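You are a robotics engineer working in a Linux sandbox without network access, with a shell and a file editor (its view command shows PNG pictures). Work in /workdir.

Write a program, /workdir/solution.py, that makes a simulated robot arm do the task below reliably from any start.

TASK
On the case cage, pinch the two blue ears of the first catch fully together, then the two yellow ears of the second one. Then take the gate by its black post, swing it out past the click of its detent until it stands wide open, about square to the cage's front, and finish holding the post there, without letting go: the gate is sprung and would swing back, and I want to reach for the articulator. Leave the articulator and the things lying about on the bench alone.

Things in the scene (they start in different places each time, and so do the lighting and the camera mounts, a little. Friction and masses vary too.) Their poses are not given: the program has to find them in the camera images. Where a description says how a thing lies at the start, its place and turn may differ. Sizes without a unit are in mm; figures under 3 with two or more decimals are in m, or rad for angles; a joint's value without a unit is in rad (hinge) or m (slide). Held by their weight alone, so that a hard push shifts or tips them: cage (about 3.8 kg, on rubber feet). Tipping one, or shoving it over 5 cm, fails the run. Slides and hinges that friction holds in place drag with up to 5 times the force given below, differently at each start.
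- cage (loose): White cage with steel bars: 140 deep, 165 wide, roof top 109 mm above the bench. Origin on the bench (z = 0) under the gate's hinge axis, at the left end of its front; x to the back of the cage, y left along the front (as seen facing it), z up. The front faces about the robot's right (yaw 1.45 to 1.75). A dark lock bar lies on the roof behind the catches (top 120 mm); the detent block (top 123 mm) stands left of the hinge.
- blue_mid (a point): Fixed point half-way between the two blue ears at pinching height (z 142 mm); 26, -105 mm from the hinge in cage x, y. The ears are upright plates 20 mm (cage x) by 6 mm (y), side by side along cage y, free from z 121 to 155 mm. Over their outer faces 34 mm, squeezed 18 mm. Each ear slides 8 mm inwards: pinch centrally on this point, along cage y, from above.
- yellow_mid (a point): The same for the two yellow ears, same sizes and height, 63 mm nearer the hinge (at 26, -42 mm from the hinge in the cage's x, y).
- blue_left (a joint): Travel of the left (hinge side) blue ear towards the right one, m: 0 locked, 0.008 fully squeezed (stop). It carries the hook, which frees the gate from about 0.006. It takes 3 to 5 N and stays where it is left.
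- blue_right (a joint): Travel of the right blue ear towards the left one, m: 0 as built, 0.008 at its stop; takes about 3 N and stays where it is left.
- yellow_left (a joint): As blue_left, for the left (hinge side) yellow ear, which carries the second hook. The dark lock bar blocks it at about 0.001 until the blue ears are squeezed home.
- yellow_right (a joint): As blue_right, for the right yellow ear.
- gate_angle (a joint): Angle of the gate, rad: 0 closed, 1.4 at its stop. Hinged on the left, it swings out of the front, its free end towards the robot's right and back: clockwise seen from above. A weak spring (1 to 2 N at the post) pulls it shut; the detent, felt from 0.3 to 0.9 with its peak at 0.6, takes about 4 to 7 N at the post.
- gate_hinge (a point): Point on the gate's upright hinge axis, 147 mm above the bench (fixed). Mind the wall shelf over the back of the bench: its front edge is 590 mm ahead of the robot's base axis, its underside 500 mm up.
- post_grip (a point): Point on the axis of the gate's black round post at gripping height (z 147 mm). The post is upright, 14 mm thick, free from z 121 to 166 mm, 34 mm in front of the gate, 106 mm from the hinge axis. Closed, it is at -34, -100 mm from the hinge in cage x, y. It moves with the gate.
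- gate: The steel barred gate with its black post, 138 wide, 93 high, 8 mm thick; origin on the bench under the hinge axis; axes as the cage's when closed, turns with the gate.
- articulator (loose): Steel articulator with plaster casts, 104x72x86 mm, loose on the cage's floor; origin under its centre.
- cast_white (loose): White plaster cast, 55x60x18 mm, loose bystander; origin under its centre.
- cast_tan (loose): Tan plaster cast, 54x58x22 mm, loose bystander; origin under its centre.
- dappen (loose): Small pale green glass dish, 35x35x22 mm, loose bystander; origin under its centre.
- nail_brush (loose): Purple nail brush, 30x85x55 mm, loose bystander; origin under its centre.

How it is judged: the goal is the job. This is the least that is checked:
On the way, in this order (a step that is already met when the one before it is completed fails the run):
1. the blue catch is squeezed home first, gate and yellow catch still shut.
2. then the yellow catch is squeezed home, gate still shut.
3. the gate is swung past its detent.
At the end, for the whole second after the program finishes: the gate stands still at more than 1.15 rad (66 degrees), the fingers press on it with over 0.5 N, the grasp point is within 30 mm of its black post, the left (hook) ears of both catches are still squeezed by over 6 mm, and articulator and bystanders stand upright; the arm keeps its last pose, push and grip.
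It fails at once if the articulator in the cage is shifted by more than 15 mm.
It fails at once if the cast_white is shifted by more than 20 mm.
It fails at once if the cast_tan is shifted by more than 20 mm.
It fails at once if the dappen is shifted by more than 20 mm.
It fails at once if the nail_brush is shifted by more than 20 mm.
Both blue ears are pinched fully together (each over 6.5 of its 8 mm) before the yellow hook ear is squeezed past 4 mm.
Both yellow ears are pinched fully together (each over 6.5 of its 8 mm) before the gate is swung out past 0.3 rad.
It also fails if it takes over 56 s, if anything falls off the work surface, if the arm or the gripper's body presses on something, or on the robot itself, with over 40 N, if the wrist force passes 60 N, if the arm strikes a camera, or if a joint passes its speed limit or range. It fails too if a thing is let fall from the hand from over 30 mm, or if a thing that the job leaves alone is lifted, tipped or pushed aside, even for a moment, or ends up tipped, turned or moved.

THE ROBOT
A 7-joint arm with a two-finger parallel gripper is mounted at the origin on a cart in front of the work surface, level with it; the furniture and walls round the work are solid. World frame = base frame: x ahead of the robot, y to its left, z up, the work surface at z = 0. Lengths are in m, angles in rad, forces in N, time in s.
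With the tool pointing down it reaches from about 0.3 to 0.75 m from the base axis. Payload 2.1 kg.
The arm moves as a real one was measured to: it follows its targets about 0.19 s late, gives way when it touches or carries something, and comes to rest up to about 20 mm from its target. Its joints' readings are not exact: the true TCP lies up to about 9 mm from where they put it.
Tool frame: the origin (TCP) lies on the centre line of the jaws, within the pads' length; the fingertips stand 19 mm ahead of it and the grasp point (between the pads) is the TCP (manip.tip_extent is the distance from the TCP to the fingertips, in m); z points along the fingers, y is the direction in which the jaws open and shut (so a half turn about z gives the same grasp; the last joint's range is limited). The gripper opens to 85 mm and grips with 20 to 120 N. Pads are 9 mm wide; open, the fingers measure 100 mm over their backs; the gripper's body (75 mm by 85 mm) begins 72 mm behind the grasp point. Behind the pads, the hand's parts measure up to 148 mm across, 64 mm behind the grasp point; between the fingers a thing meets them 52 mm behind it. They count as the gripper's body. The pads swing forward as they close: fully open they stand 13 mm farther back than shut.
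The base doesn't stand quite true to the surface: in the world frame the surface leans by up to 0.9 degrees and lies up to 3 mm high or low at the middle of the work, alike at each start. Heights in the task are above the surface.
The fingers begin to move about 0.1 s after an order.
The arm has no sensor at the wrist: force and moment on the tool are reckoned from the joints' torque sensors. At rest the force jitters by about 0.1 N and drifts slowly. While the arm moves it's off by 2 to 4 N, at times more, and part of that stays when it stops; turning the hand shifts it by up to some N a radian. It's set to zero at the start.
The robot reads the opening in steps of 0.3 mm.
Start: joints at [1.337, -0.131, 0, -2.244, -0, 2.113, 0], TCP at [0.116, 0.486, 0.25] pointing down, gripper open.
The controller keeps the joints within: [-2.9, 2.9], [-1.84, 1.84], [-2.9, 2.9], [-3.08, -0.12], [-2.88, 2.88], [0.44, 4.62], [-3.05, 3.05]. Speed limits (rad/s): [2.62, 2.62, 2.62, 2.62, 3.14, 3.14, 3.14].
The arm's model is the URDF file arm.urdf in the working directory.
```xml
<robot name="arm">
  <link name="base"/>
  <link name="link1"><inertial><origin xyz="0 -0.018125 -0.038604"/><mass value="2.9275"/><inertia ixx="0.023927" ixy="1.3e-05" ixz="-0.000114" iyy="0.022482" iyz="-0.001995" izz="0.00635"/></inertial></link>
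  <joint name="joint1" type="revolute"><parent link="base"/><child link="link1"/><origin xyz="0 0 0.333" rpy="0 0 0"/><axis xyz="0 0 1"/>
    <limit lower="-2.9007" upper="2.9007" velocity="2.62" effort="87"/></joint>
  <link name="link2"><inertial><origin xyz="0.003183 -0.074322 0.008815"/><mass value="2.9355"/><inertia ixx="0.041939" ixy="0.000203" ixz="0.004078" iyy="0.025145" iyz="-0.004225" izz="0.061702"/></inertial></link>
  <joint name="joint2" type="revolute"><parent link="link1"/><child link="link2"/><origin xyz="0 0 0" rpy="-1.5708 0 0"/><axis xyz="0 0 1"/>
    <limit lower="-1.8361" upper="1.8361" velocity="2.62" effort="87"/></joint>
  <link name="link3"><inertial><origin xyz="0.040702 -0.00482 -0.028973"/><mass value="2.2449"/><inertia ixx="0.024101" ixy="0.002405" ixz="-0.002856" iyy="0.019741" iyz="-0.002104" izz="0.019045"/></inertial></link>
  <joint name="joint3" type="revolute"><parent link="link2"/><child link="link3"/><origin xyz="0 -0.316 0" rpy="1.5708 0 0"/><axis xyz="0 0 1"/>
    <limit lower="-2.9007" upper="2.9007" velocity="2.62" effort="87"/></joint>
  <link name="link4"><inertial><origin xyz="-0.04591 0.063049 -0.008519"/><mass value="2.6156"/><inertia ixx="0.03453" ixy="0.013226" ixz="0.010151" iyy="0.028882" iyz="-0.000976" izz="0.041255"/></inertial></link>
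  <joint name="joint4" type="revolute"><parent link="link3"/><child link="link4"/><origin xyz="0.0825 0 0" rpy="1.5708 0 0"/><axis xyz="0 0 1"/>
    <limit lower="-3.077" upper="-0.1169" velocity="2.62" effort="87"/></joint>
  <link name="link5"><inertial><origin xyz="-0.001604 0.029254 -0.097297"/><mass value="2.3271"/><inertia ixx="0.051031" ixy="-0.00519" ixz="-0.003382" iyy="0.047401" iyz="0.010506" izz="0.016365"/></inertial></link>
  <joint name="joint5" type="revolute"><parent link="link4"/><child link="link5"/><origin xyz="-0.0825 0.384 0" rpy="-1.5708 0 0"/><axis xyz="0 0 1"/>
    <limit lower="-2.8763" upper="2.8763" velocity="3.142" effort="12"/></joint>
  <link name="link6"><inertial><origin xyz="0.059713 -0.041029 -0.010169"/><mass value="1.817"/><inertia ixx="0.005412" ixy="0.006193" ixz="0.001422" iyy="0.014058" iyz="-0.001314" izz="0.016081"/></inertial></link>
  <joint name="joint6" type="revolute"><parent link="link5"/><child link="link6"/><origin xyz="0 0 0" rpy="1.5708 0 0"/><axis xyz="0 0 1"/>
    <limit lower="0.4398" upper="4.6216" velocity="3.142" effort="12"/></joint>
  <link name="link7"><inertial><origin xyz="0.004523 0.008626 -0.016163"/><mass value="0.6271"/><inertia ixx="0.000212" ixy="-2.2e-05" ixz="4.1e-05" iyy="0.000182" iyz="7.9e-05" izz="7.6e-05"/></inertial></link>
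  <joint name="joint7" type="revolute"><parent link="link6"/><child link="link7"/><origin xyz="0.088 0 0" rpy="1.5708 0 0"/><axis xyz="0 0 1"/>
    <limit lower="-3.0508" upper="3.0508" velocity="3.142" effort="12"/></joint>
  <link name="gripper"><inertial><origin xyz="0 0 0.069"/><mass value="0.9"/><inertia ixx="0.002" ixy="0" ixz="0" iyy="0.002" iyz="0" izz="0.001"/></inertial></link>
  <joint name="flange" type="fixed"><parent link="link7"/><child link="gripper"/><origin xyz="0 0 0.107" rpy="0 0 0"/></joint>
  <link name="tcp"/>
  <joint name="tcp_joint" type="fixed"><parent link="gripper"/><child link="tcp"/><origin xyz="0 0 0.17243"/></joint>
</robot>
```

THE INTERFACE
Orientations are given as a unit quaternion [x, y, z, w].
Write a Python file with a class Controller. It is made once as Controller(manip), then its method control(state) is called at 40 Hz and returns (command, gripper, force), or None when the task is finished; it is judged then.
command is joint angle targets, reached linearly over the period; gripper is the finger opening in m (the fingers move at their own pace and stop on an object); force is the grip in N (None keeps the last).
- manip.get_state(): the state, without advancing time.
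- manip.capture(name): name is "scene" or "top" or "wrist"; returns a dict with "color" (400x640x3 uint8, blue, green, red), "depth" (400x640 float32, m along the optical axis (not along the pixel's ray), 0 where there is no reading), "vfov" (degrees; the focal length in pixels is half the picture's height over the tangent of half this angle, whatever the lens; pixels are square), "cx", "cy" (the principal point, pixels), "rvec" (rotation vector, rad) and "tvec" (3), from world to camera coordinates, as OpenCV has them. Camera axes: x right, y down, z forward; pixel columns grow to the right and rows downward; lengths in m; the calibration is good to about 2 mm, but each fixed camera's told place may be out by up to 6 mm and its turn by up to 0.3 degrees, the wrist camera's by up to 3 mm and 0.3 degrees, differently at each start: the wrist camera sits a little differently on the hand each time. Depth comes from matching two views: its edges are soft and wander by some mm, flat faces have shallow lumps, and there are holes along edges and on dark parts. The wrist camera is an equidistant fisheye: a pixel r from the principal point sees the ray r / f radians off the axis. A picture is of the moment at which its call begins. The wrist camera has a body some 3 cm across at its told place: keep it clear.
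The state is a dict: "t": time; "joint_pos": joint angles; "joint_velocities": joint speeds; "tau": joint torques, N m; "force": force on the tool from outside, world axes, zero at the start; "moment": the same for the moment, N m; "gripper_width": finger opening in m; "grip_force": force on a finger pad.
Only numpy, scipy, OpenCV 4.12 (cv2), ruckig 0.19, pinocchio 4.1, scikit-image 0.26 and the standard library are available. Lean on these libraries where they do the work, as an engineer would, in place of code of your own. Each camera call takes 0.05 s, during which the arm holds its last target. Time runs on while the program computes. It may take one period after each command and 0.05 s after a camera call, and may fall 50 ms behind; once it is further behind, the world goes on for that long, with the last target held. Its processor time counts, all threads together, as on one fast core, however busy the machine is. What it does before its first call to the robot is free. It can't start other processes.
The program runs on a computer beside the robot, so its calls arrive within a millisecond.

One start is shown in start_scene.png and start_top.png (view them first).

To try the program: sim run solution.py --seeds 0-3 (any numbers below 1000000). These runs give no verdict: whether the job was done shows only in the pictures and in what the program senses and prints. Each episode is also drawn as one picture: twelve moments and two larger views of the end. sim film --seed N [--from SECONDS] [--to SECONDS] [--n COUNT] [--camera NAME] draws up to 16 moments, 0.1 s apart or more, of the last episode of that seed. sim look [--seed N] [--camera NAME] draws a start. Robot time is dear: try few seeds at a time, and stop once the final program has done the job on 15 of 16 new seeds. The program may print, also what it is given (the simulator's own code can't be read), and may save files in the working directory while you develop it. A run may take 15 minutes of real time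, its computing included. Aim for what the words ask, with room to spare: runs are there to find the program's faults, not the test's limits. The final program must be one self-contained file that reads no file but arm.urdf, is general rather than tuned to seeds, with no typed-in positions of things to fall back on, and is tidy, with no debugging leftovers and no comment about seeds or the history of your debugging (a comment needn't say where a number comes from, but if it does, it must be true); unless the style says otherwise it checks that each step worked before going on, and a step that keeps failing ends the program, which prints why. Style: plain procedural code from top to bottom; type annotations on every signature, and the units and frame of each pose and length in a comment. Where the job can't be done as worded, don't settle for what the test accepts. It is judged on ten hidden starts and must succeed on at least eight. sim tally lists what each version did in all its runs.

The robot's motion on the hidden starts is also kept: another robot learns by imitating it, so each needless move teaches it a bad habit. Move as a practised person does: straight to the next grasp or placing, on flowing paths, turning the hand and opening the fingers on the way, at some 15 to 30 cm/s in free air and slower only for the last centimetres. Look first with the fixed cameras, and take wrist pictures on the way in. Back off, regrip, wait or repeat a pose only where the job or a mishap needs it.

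View /workdir/start_scene.png

View /workdir/start_top.png

```bash
cd /workdir; ls -la; sim --help; sim run --help; sim film --help; sim look --help; nproc
```

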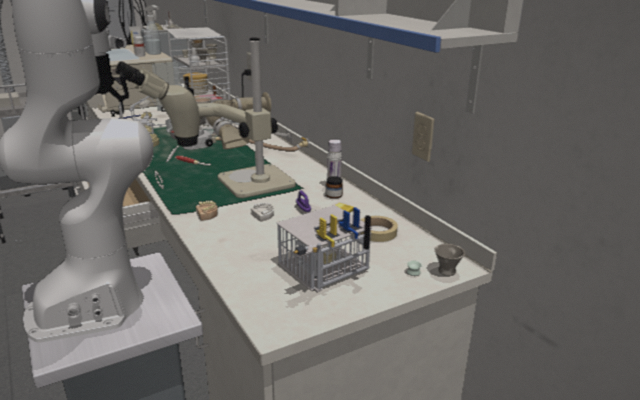

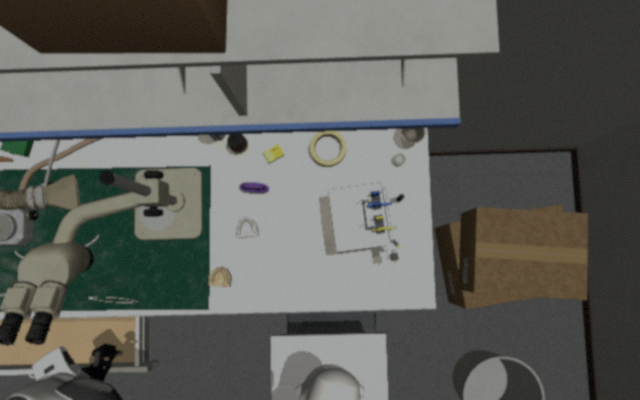

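```text
total 708
drwxr-xr-x  3 agent agent   4096 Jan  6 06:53 .
drwxr-xr-x 23 root  root    4096 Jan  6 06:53 ..
-rw-r--r--  1 agent agent   3549 Jan  1  1970 arm.urdf
drwxr-xr-x  2 agent agent   4096 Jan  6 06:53 pics
-rw-r--r--  1 agent agent 344040 Jan  1  1970 start_scene.png
-rw-r--r--  1 agent agent 363585 Jan  1  1970 start_top.png
usage: sim [-h] {run,look,film,tally} ...

positional arguments:
  {run,look,film,tally}

options:
  -h, --help            show this help message and exit
usage: sim run [-h] [--seeds SEEDS] [--film] program

positional arguments:
  program

options:
  -h, --help     show this help message and exit
  --seeds SEEDS
  --film
usage: sim film [-h] [--seed SEED] [--from START] [--to STOP] [--n N]
                [--camera CAMERA]

options:
  -h, --help       show this help message and exit
  --seed SEED
  --from START
  --to STOP
  --n N
  --camera CAMERA
usage: sim look [-h] [--seed SEED] [--camera CAMERA]

options:
  -h, --help       show this help message and exit
  --seed SEED
  --camera CAMERA
4
```

```bash
cd /workdir; mkdir -p dev data; cat > dev/cap.py <<'E'
import pickle, numpy as np, time
class Controller:
    def __init__(s, manip):
        s.m=manip
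        d={n:manip.capture(n) for n in ("scene","top","wrist")}
        d['state']=manip.get_state()
        print([a for a in dir(manip) if not a.startswith('_')], manip.tip_extent)
        print(d['state'])
        for n in ("scene","top","wrist"): print(n,{k:v for k,v in d[n].items() if k not in('color','depth')})
        pickle.dump(d,open('data/cap_%d.pkl'%int(time.time()*1000),'wb'))
    def control(s,st): return None
E
sim run dev/cap.py --seeds 0-3; ls data pics; sim look --seed 1; sim look --seed 1 --camera wrist
```

```text
seed 0: ran (1.45 s)
  peaks (forces smoothed over 0.04 s; joint_speed as a share of its limit): {'wrist_N': 0.05, 'joint_speed': 0.0}
  printed:
    ['PlanningError', 'capture', 'get_state', 'tip_extent'] 0.019
    {'t': 0.15, 'joint_pos': array([ 1.33699657e+00, -1.28635797e-01,  5.77517333e-06, -2.24331618e+00,
           -3.30339300e-06,  2.11275128e+00,  7.89825904e-06]), 'joint_velocities': array([-2.94580519e-03,  7.88095376e-04,  1.39664815e-03,  5.03920714e-05,
            4.15707462e-03,  4.23670110e-03, -1.78754636e-03]), 'tau': array([ -0.19033035, -27.00058038,  -0.34423154,  23.22349093,
             0.67699797,   2.39378496,  -0.07612934]), 'force': array([-0.02173394,  0.03594519,  0.0152791 ]), 'moment': array([-0.0007163 , -0.0096187 , -0.00267089]), 'grip_force': 0.0, 'gripper_width': 0.085424}
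    scene {'vfov': 40.6477097356763, 'cx': 324.7902368211188, 'cy': 202.49955582985282, 'rvec': array([ 1.93471865, -0.5457531 ,  0.2969373 ]), 'tvec': array([-0.42737891,  0.20834541,  1.13519452])}
    top {'vfov': 43.02127035073989, 'cx': 324.48039972100656, 'cy': 207.63283473088705, 'rvec': array([ 2.17300022, -2.16814036,  0.08867066]), 'tvec': array([0.0024833 , 0.51646706, 1.37926283])}
    wrist {'vfov': 65.70646984690485, 'cx': 319.26760812572263, 'cy': 200.09254546016976, 'rvec': array([-0.35851122, -3.05969942, -0.42699872]), 'tvec': array([-0.02134878, -0.51573812,  0.2734391 ])}
seed 1: ran (1.45 s)
  peaks (forces smoothed over 0.04 s; joint_speed as a share of its limit): {'wrist_N': 0.05, 'joint_speed': 0.0}
  printed:
    ['PlanningError', 'capture', 'get_state', 'tip_extent'] 0.019
    {'t': 0.15, 'joint_pos': array([ 1.33699924e+00, -1.28634699e-01, -9.95815982e-07, -2.24331488e+00,
           -1.16826316e-05,  2.11274060e+00,  4.15005732e-07]), 'joint_velocities': array([-0.00071034, -0.0025714 , -0.00188298,  0.00275662, -0.00203466,
            0.00102951,  0.00172109]), 'tau': array([ -0.20241608, -27.00140781,  -0.3466716 ,  23.21671324,
             0.68035744,   2.39355147,  -0.06838479]), 'force': array([ 0.04383007, -0.03824649,  0.06154915]), 'moment': array([-0.00528994,  0.00555338, -0.00851837]), 'grip_force': 0.0, 'gripper_width': 0.085424}
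    scene {'vfov': 40.6477097356763, 'cx': 324.7902368211188, 'cy': 202.49955582985282, 'rvec': array([ 1.94317488, -0.52908161,  0.32279679]), 'tvec': array([-0.44901527,  0.2087979 ,  1.11023977])}
    top {'vfov': 43.02127035073989, 'cx': 324.48039972100656, 'cy': 207.63283473088705, 'rvec': array([ 2.16409465, -2.20661412,  0.06699383]), 'tvec': array([-0.00471445,  0.48197651,  1.38703512])}
    wrist {'vfov': 65.70646984690485, 'cx': 319.26760812572263, 'cy': 200.09254546016976, 'rvec': array([-0.35851122, -3.05969942, -0.42699872]), 'tvec': array([-0.02135588, -0.51573939,  0.27344112])}
seed 2: ran (1.45 s)
  peaks (forces smoothed over 0.04 s; joint_speed as a share of its limit): {'wrist_N': 0.05, 'joint_speed': 0.0}
  printed:
    ['PlanningError', 'capture', 'get_state', 'tip_extent'] 0.019
    {'t': 0.15, 'joint_pos': array([ 1.33700254e+00, -1.28627248e-01,  8.21019781e-07, -2.24332023e+00,
           -3.41200804e-06,  2.11274512e+00, -2.72108908e-06]), 'joint_velocities': array([ 1.81765591e-03,  4.79494444e-05,  2.79113003e-03,  2.64989504e-04,
           -1.57364509e-03, -1.26949334e-03, -4.73221397e-04]), 'tau': array([ -0.19737759, -27.0150599 ,  -0.34957615,  23.239032  ,
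             0.67573786,   2.39510703,  -0.0637427 ]), 'force': array([-0.06696892, -0.03098674,  0.06501159]), 'moment': array([ 0.00469643, -0.00214301, -0.00263826]), 'grip_force': 0.0, 'gripper_width': 0.085424}
    scene {'vfov': 40.6477097356763, 'cx': 324.7902368211188, 'cy': 202.49955582985282, 'rvec': array([ 1.95246414, -0.51946035,  0.32400146]), 'tvec': array([-0.43819289,  0.19168199,  1.13961356])}
    top {'vfov': 43.02127035073989, 'cx': 324.48039972100656, 'cy': 207.63283473088705, 'rvec': array([ 2.13661331, -2.20195961,  0.0787884 ]), 'tvec': array([0.00666795, 0.50060711, 1.40644512])}
    wrist {'vfov': 65.70646984690485, 'cx': 319.26760812572263, 'cy': 200.09254546016976, 'rvec': array([-0.35851122, -3.05969942, -0.42699872]), 'tvec': array([-0.02136074, -0.51573878,  0.27344232])}
seed 3: ran (1.45 s)
  peaks (forces smoothed over 0.04 s; joint_speed as a share of its limit): {'wrist_N': 0.05, 'joint_speed': 0.0}
  printed:
    ['PlanningError', 'capture', 'get_state', 'tip_extent'] 0.019
    {'t': 0.15, 'joint_pos': array([ 1.33700048e+00, -1.28627429e-01,  2.39762321e-06, -2.24331916e+00,
            1.11150821e-06,  2.11273509e+00, -4.08594017e-06]), 'joint_velocities': array([ 0.00112262,  0.00034333,  0.00388928, -0.00101375, -0.00162898,
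            0.00020144,  0.00010578]), 'tau': array([ -0.23233501, -26.99874788,  -0.37233577,  23.21491398,
             0.6641623 ,   2.39935183,  -0.07262697]), 'force': array([-0.02222086, -0.05255804, -0.02335629]), 'moment': array([ 0.01780519,  0.01591113, -0.00401934]), 'grip_force': 0.0, 'gripper_width': 0.085424}
    scene {'vfov': 40.6477097356763, 'cx': 324.7902368211188, 'cy': 202.49955582985282, 'rvec': array([ 1.95587578, -0.48409161,  0.33108502]), 'tvec': array([-0.43314477,  0.19681271,  1.13182055])}
    top {'vfov': 43.02127035073989, 'cx': 324.48039972100656, 'cy': 207.63283473088705, 'rvec': array([ 2.16291657, -2.19135789,  0.06529006]), 'tvec': array([-0.00272818,  0.49590296,  1.40697782])}
    wrist {'vfov': 65.70646984690485, 'cx': 319.26760812572263, 'cy': 200.09254546016976, 'rvec': array([-0.35851122, -3.05969942, -0.42699872]), 'tvec': array([-0.02135197, -0.51574031,  0.27344019])}
4 run
data:
cap_1799218429121.pkl
cap_1799218429207.pkl
cap_1799218429535.pkl
cap_1799218429619.pkl

pics:
picture: /workdir/pics/look_1.png
picture: /workdir/pics/look_2.png
```

```bash
cd /workdir; cat > dev/v1.py <<'E'
import pickle,glob,numpy as np,cv2
rows=[]
for f in sorted(glob.glob('data/cap_*')):
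    d=pickle.load(open(f,'rb')); row=[]
    for n in('scene','top'):
        c=d[n]; R=cv2.Rodrigues(c['rvec'])[0]; t=c['tvec']; F=200/np.tan(np.radians(c['vfov']/2))
        print(n,-R.T@t)
        p=R@np.array([.43,-.1,.08])+t; u=int(p[0]/p[2]*F+c['cx']); v=int(p[1]/p[2]*F+c['cy'])
        sl=np.s_[v-60:v+60,u-60:u+60]
        row.append(cv2.resize(c['color'][sl],None,fx=4,fy=4,interpolation=cv2.INTER_CUBIC))
        D=c['depth']; vv,uu=np.mgrid[:400,:640]
        P=(np.stack([(uu-c['cx'])/F*D,(vv-c['cy'])/F*D,D],-1)-t)@R
        z=cv2.applyColorMap(np.clip(P[...,2]/.18*255,0,255).astype('u1'),cv2.COLORMAP_TURBO); z[D==0]=0
        row.append(cv2.resize(z[sl],None,fx=4,fy=4,interpolation=0))
    rows.append(np.hstack(row))
cv2.imwrite('pics/a.png',np.vstack(rows[:3]))
E
python3 dev/v1.py
```

View /workdir/pics/a.png

View /workdir/pics/look_2.png

```text
scene [-0.08189    -1.04634924  0.64278648]
top [ 0.38929058 -0.00931778  1.42037895]
scene [-0.06570419 -1.02799372  0.64556601]
top [ 0.3890423  -0.01995951  1.41578166]
scene [-0.08650852 -1.0467418   0.65139997]
top [ 0.37547004 -0.02779476  1.44464166]
scene [-0.07693232 -1.03511197  0.65573777]
top [ 0.39069268 -0.02816571  1.43947202]
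```

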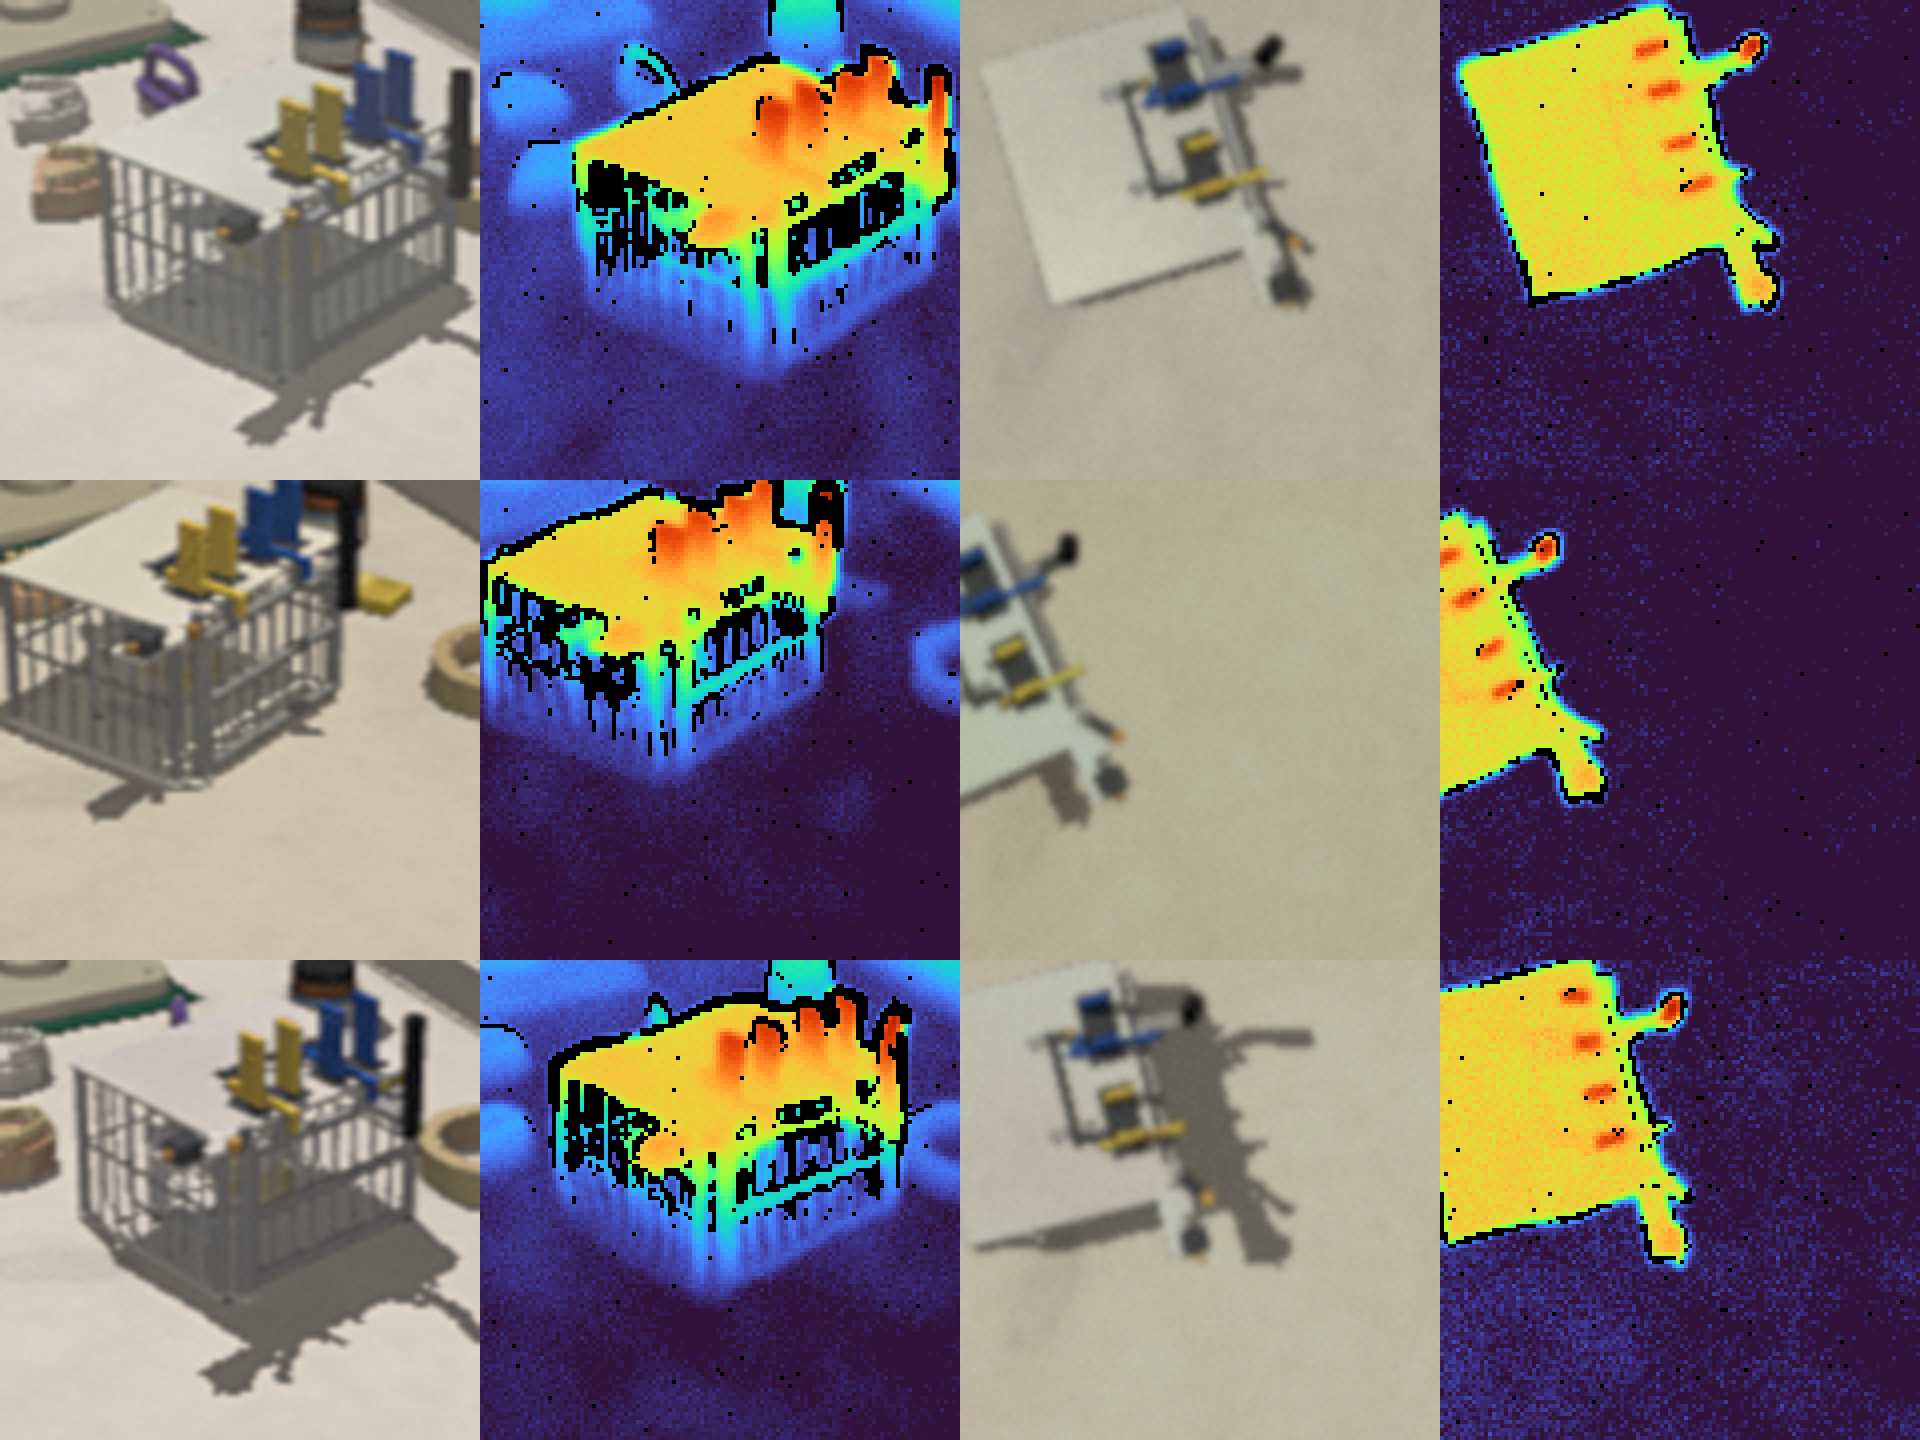

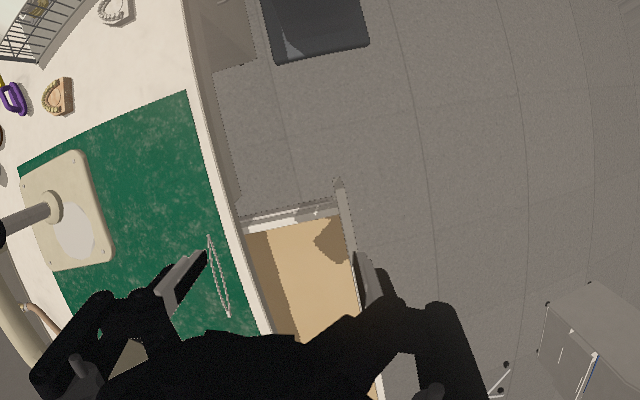

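```bash
cd /workdir; cat > dev/v2.py <<'E'
import pickle,glob,numpy as np,cv2,pinocchio as pin
np.set_printoptions(precision=4,suppress=True)
m=pin.buildModelFromUrdf('arm.urdf');dd=m.createData()
ims=[]
for f in sorted(glob.glob('data/cap_*'))[:2]:
    d=pickle.load(open(f,'rb'))
    pin.framesForwardKinematics(m,dd,d['state']['joint_pos']);T=dd.oMf[m.getFrameId('tcp')]
    c=d['wrist']; R=cv2.Rodrigues(c['rvec'])[0]; t=c['tvec']
    print(T, T.inverse()*pin.SE3(R,t).inverse())
    H=np.full((700,800),-1.)
    for n in('scene','top'):
        c=d[n]; R=cv2.Rodrigues(c['rvec'])[0]; t=c['tvec']; F=200/np.tan(np.radians(c['vfov']/2))
        D=c['depth']; vv,uu=np.mgrid[:400,:640]
        P=((np.stack([(uu-c['cx'])/F*D,(vv-c['cy'])/F*D,D],-1)-t)@R)[D>0]
        i=((1.0-P[:,0])*500).astype(int); j=((1.0-P[:,1])*500).astype(int)
        ok=(i>=1)&(i<699)&(j>=1)&(j<799)&(P[:,2]<.7)
        for a in(-1,0,1):
          for b in(-1,0,1): np.maximum.at(H,(i[ok]+a,j[ok]+b),P[ok,2])
    z=cv2.applyColorMap(np.clip(H/.7*255,0,255).astype('u1'),cv2.COLORMAP_TURBO); z[H<-.1]=0
    for k in range(0,16):
        cv2.line(z,(k*50,0),(k*50,700),(90,90,90));cv2.line(z,(0,k*50),(800,k*50),(90,90,90))
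        cv2.putText(z,'%.1f'%(1-k/10),(k*50,12),0,.4,(255,255,255));cv2.putText(z,'%.1f'%(1-k/10),(0,k*50),0,.4,(255,255,255))
    ims.append(z)
cv2.imwrite('pics/a.png',np.hstack(ims))
c=d['wrist'];D=c['depth'];z=cv2.applyColorMap(np.clip(D/.4*255,0,255).astype('u1'),cv2.COLORMAP_TURBO);z[D==0]=0
cv2.imwrite('pics/b.png',np.hstack([c['color'],z]))
E
python3 dev/v2.py
```

View /workdir/pics/a.png

View /workdir/pics/b.png

```text
  R =
    0.231675     0.972793 -0.000450527
    0.972791    -0.231675  -0.00187576
  -0.0019291 -3.70289e-06    -0.999998
  p = 0.115837 0.486421 0.249263
   R =
-0.000611056     0.961284     0.275561
          -1 -0.000409215 -0.000789967
-0.000646619    -0.275561     0.961283
  p = -0.0791336 -0.0213368  -0.154757

  R =
    0.231667     0.972795 -0.000446824
    0.972793    -0.231668  -0.00188741
 -0.00193958  2.58425e-06    -0.999998
  p =  0.11584 0.486418 0.249262
   R =
  -0.0006033     0.961281     0.275571
          -1 -0.000400017 -0.000793886
-0.000652915    -0.275571      0.96128
  p = -0.0791318 -0.0213472  -0.154759
```

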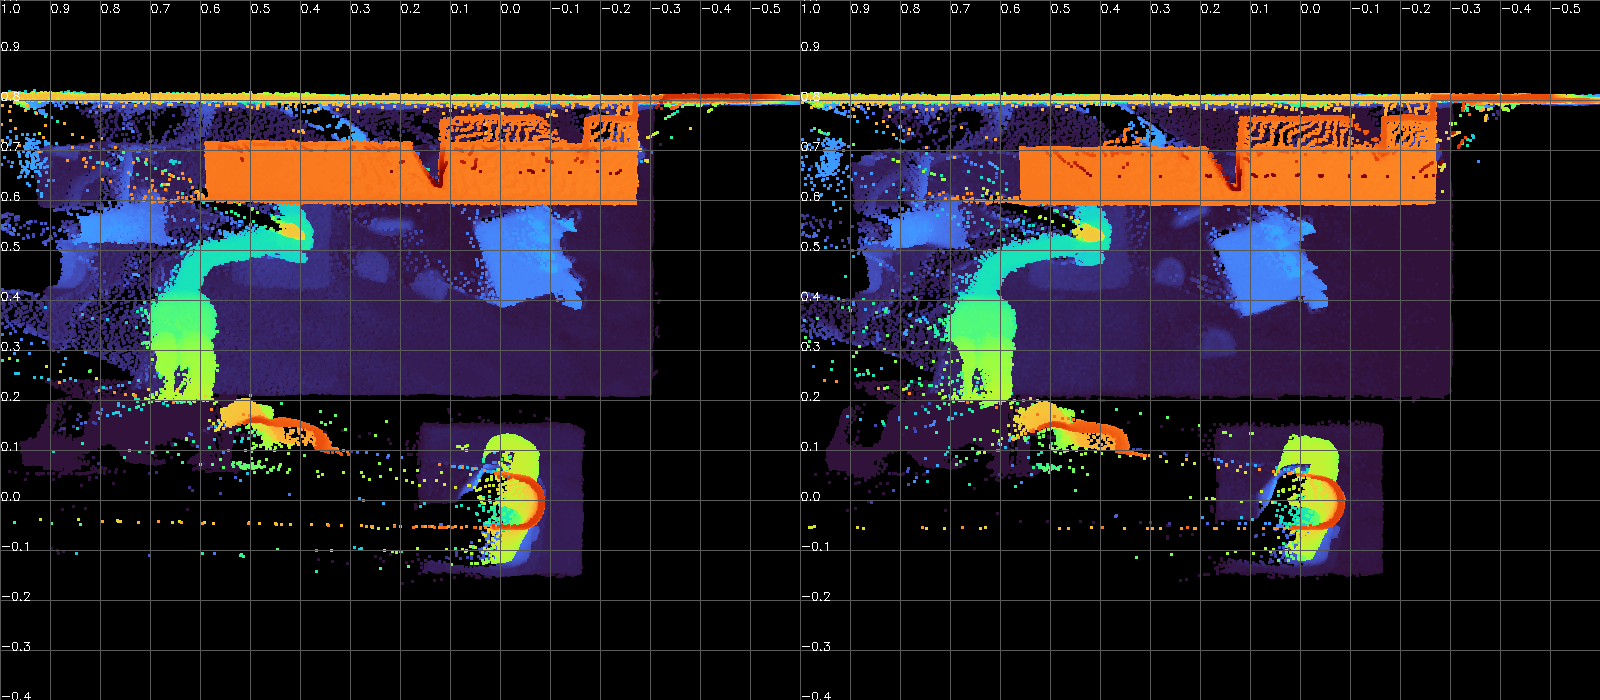

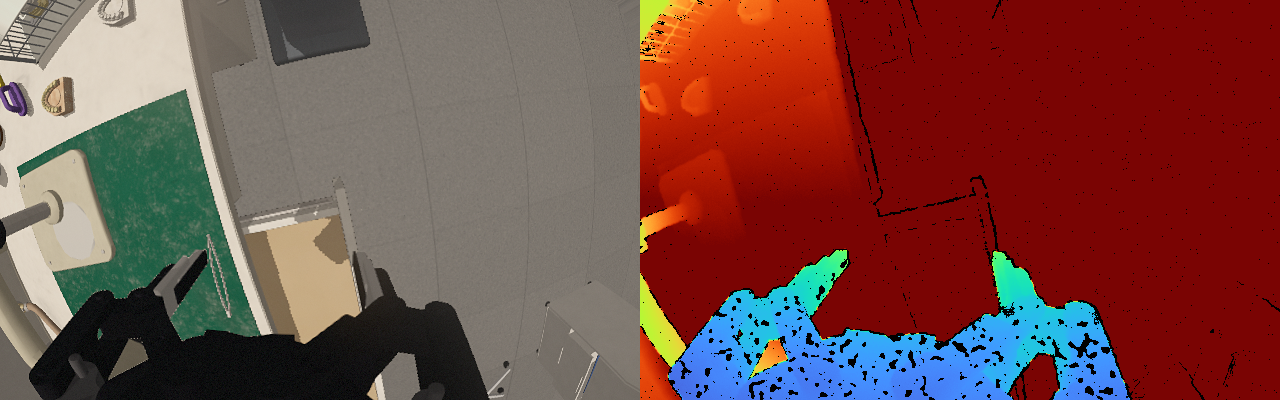

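```bash
cd /workdir; sed -i '/print/d' dev/cap.py; sim run dev/cap.py --seeds 4-19 >/dev/null; cat > dev/v3.py <<'E'
import pickle,glob,numpy as np,cv2
np.set_printoptions(precision=4,suppress=True,linewidth=200)
tiles=[]
for f in sorted(glob.glob('data/cap_*')):
    d=pickle.load(open(f,'rb'))
    c=d['top']; R=cv2.Rodrigues(c['rvec'])[0]; t=c['tvec']; F=200/np.tan(np.radians(c['vfov']/2))
    D=c['depth']; vv,uu=np.mgrid[:400,:640]
    P=((np.stack([(uu-c['cx'])/F*D,(vv-c['cy'])/F*D,D],-1)-t)@R)
    hsv=cv2.cvtColor(c['color'],cv2.COLOR_BGR2HSV).astype(int)
    hi=(P[...,2]>.125)&(P[...,2]<.18)&(D>0)&(P[...,0]>.25)&(abs(P[...,1])<.35)
    b=hi&(abs(hsv[...,0]-108)<12)&(hsv[...,1]>100); y=hi&(abs(hsv[...,0]-25)<8)&(hsv[...,1]>110)
    pb=P[b].mean(0);py=P[y].mean(0); v=py-pb
    print(b.sum(),y.sum(),pb,py,np.hypot(*v[:2]).round(4),(np.arctan2(v[1],v[0])%(2*np.pi)-np.pi/2).round(3),np.median(hsv[b],0),np.median(hsv[y],0))
    tiles.append(cv2.resize(c['color'][110:320,200:450],None,fx=1.5,fy=1.5))
cv2.imwrite('pics/a.png',np.vstack([np.hstack(tiles[i:i+5]) for i in range(0,20,5)]))
E
python3 dev/v3.py
```

View /workdir/pics/a.png

```text
51 46 [ 0.5355 -0.0797  0.1401] [ 0.4784 -0.0989  0.1372] 0.0603 1.896 [110. 157.  92.] [ 24.  146.5 140. ]
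42 43 [0.517  0.0418 0.1397] [0.4633 0.0198 0.1386] 0.0581 1.959 [109.  154.5  96.5] [ 25. 149. 135.]
41 50 [ 0.5432 -0.0338  0.1409] [ 0.4833 -0.047   0.1405] 0.0613 1.787 [110. 158.  95.] [ 23.  149.5 134. ]
47 42 [ 0.5185 -0.0274  0.1397] [ 0.4569 -0.031   0.1398] 0.0617 1.629 [110. 141. 102.] [ 22. 143. 134.]
45 43 [ 0.5131 -0.1172  0.1367] [ 0.4499 -0.1251  0.1368] 0.0637 1.695 [110. 155. 119.] [ 29. 135. 130.]
30 15 [ 0.5064 -0.1789  0.1425] [ 0.448  -0.1817  0.1442] 0.0584 1.619 [112. 119. 109.] [ 30. 117. 137.]
36 35 [ 0.4946 -0.1807  0.1339] [ 0.4328 -0.1741  0.1345] 0.0622 1.465 [109. 155. 126.] [ 30. 138. 143.]
51 39 [ 0.5155 -0.0516  0.1394] [ 0.4536 -0.0684  0.1375] 0.0642 1.836 [110. 161. 101.] [ 29. 140. 125.]
34 28 [ 0.5253 -0.0524  0.1334] [ 0.4626 -0.0494  0.1373] 0.0628 1.522 [109.5 150.5 109. ] [ 26.  142.5 135.5]
38 43 [ 0.4743 -0.208   0.135 ] [ 0.4105 -0.2004  0.1361] 0.0642 1.454 [110. 169.  99.] [ 25. 149. 139.]
22 35 [ 0.4951 -0.1533  0.1447] [ 0.4319 -0.1503  0.14  ] 0.0633 1.524 [110. 113. 117.] [ 25. 131. 160.]
43 40 [ 0.5047 -0.0206  0.1398] [ 0.4445 -0.0358  0.1409] 0.0621 1.818 [109. 149. 110.] [ 30.  133.5 146.5]
51 33 [ 0.5405 -0.0503  0.1402] [ 0.4778 -0.0511  0.1402] 0.0627 1.583 [110. 159. 108.] [ 30. 141. 148.]
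57 70 [ 0.5333 -0.1482  0.1398] [ 0.4719 -0.1605  0.1395] 0.0627 1.768 [109. 154. 104.] [ 23.  141.5 130. ]
35 39 [ 0.5177 -0.0096  0.1441] [ 0.4583 -0.0175  0.1413] 0.0599 1.703 [110. 115. 113.] [ 24. 127. 146.]
32 15 [ 0.4672 -0.1889  0.1431] [ 0.4072 -0.177   0.1446] 0.0612 1.376 [110. 124. 138.] [ 30. 113. 157.]
17 38 [ 0.4717 -0.201   0.1394] [ 0.4163 -0.177   0.1374] 0.0604 1.163 [108. 113.  85.] [ 25.  131.  120.5]
46 44 [ 0.4654 -0.2399  0.1398] [ 0.4091 -0.2179  0.1395] 0.0604 1.199 [110.  165.5 112. ] [ 29. 139. 140.]
38 40 [ 0.4988 -0.018   0.1374] [ 0.439  -0.0372  0.1364] 0.0628 1.88 [109.  151.   99.5] [ 23.5 145.  140. ]
38 40 [ 0.4909 -0.1892  0.1352] [ 0.4345 -0.1678  0.1376] 0.0603 1.207 [110.  143.   96.5] [ 24.  139.5 128. ]
```

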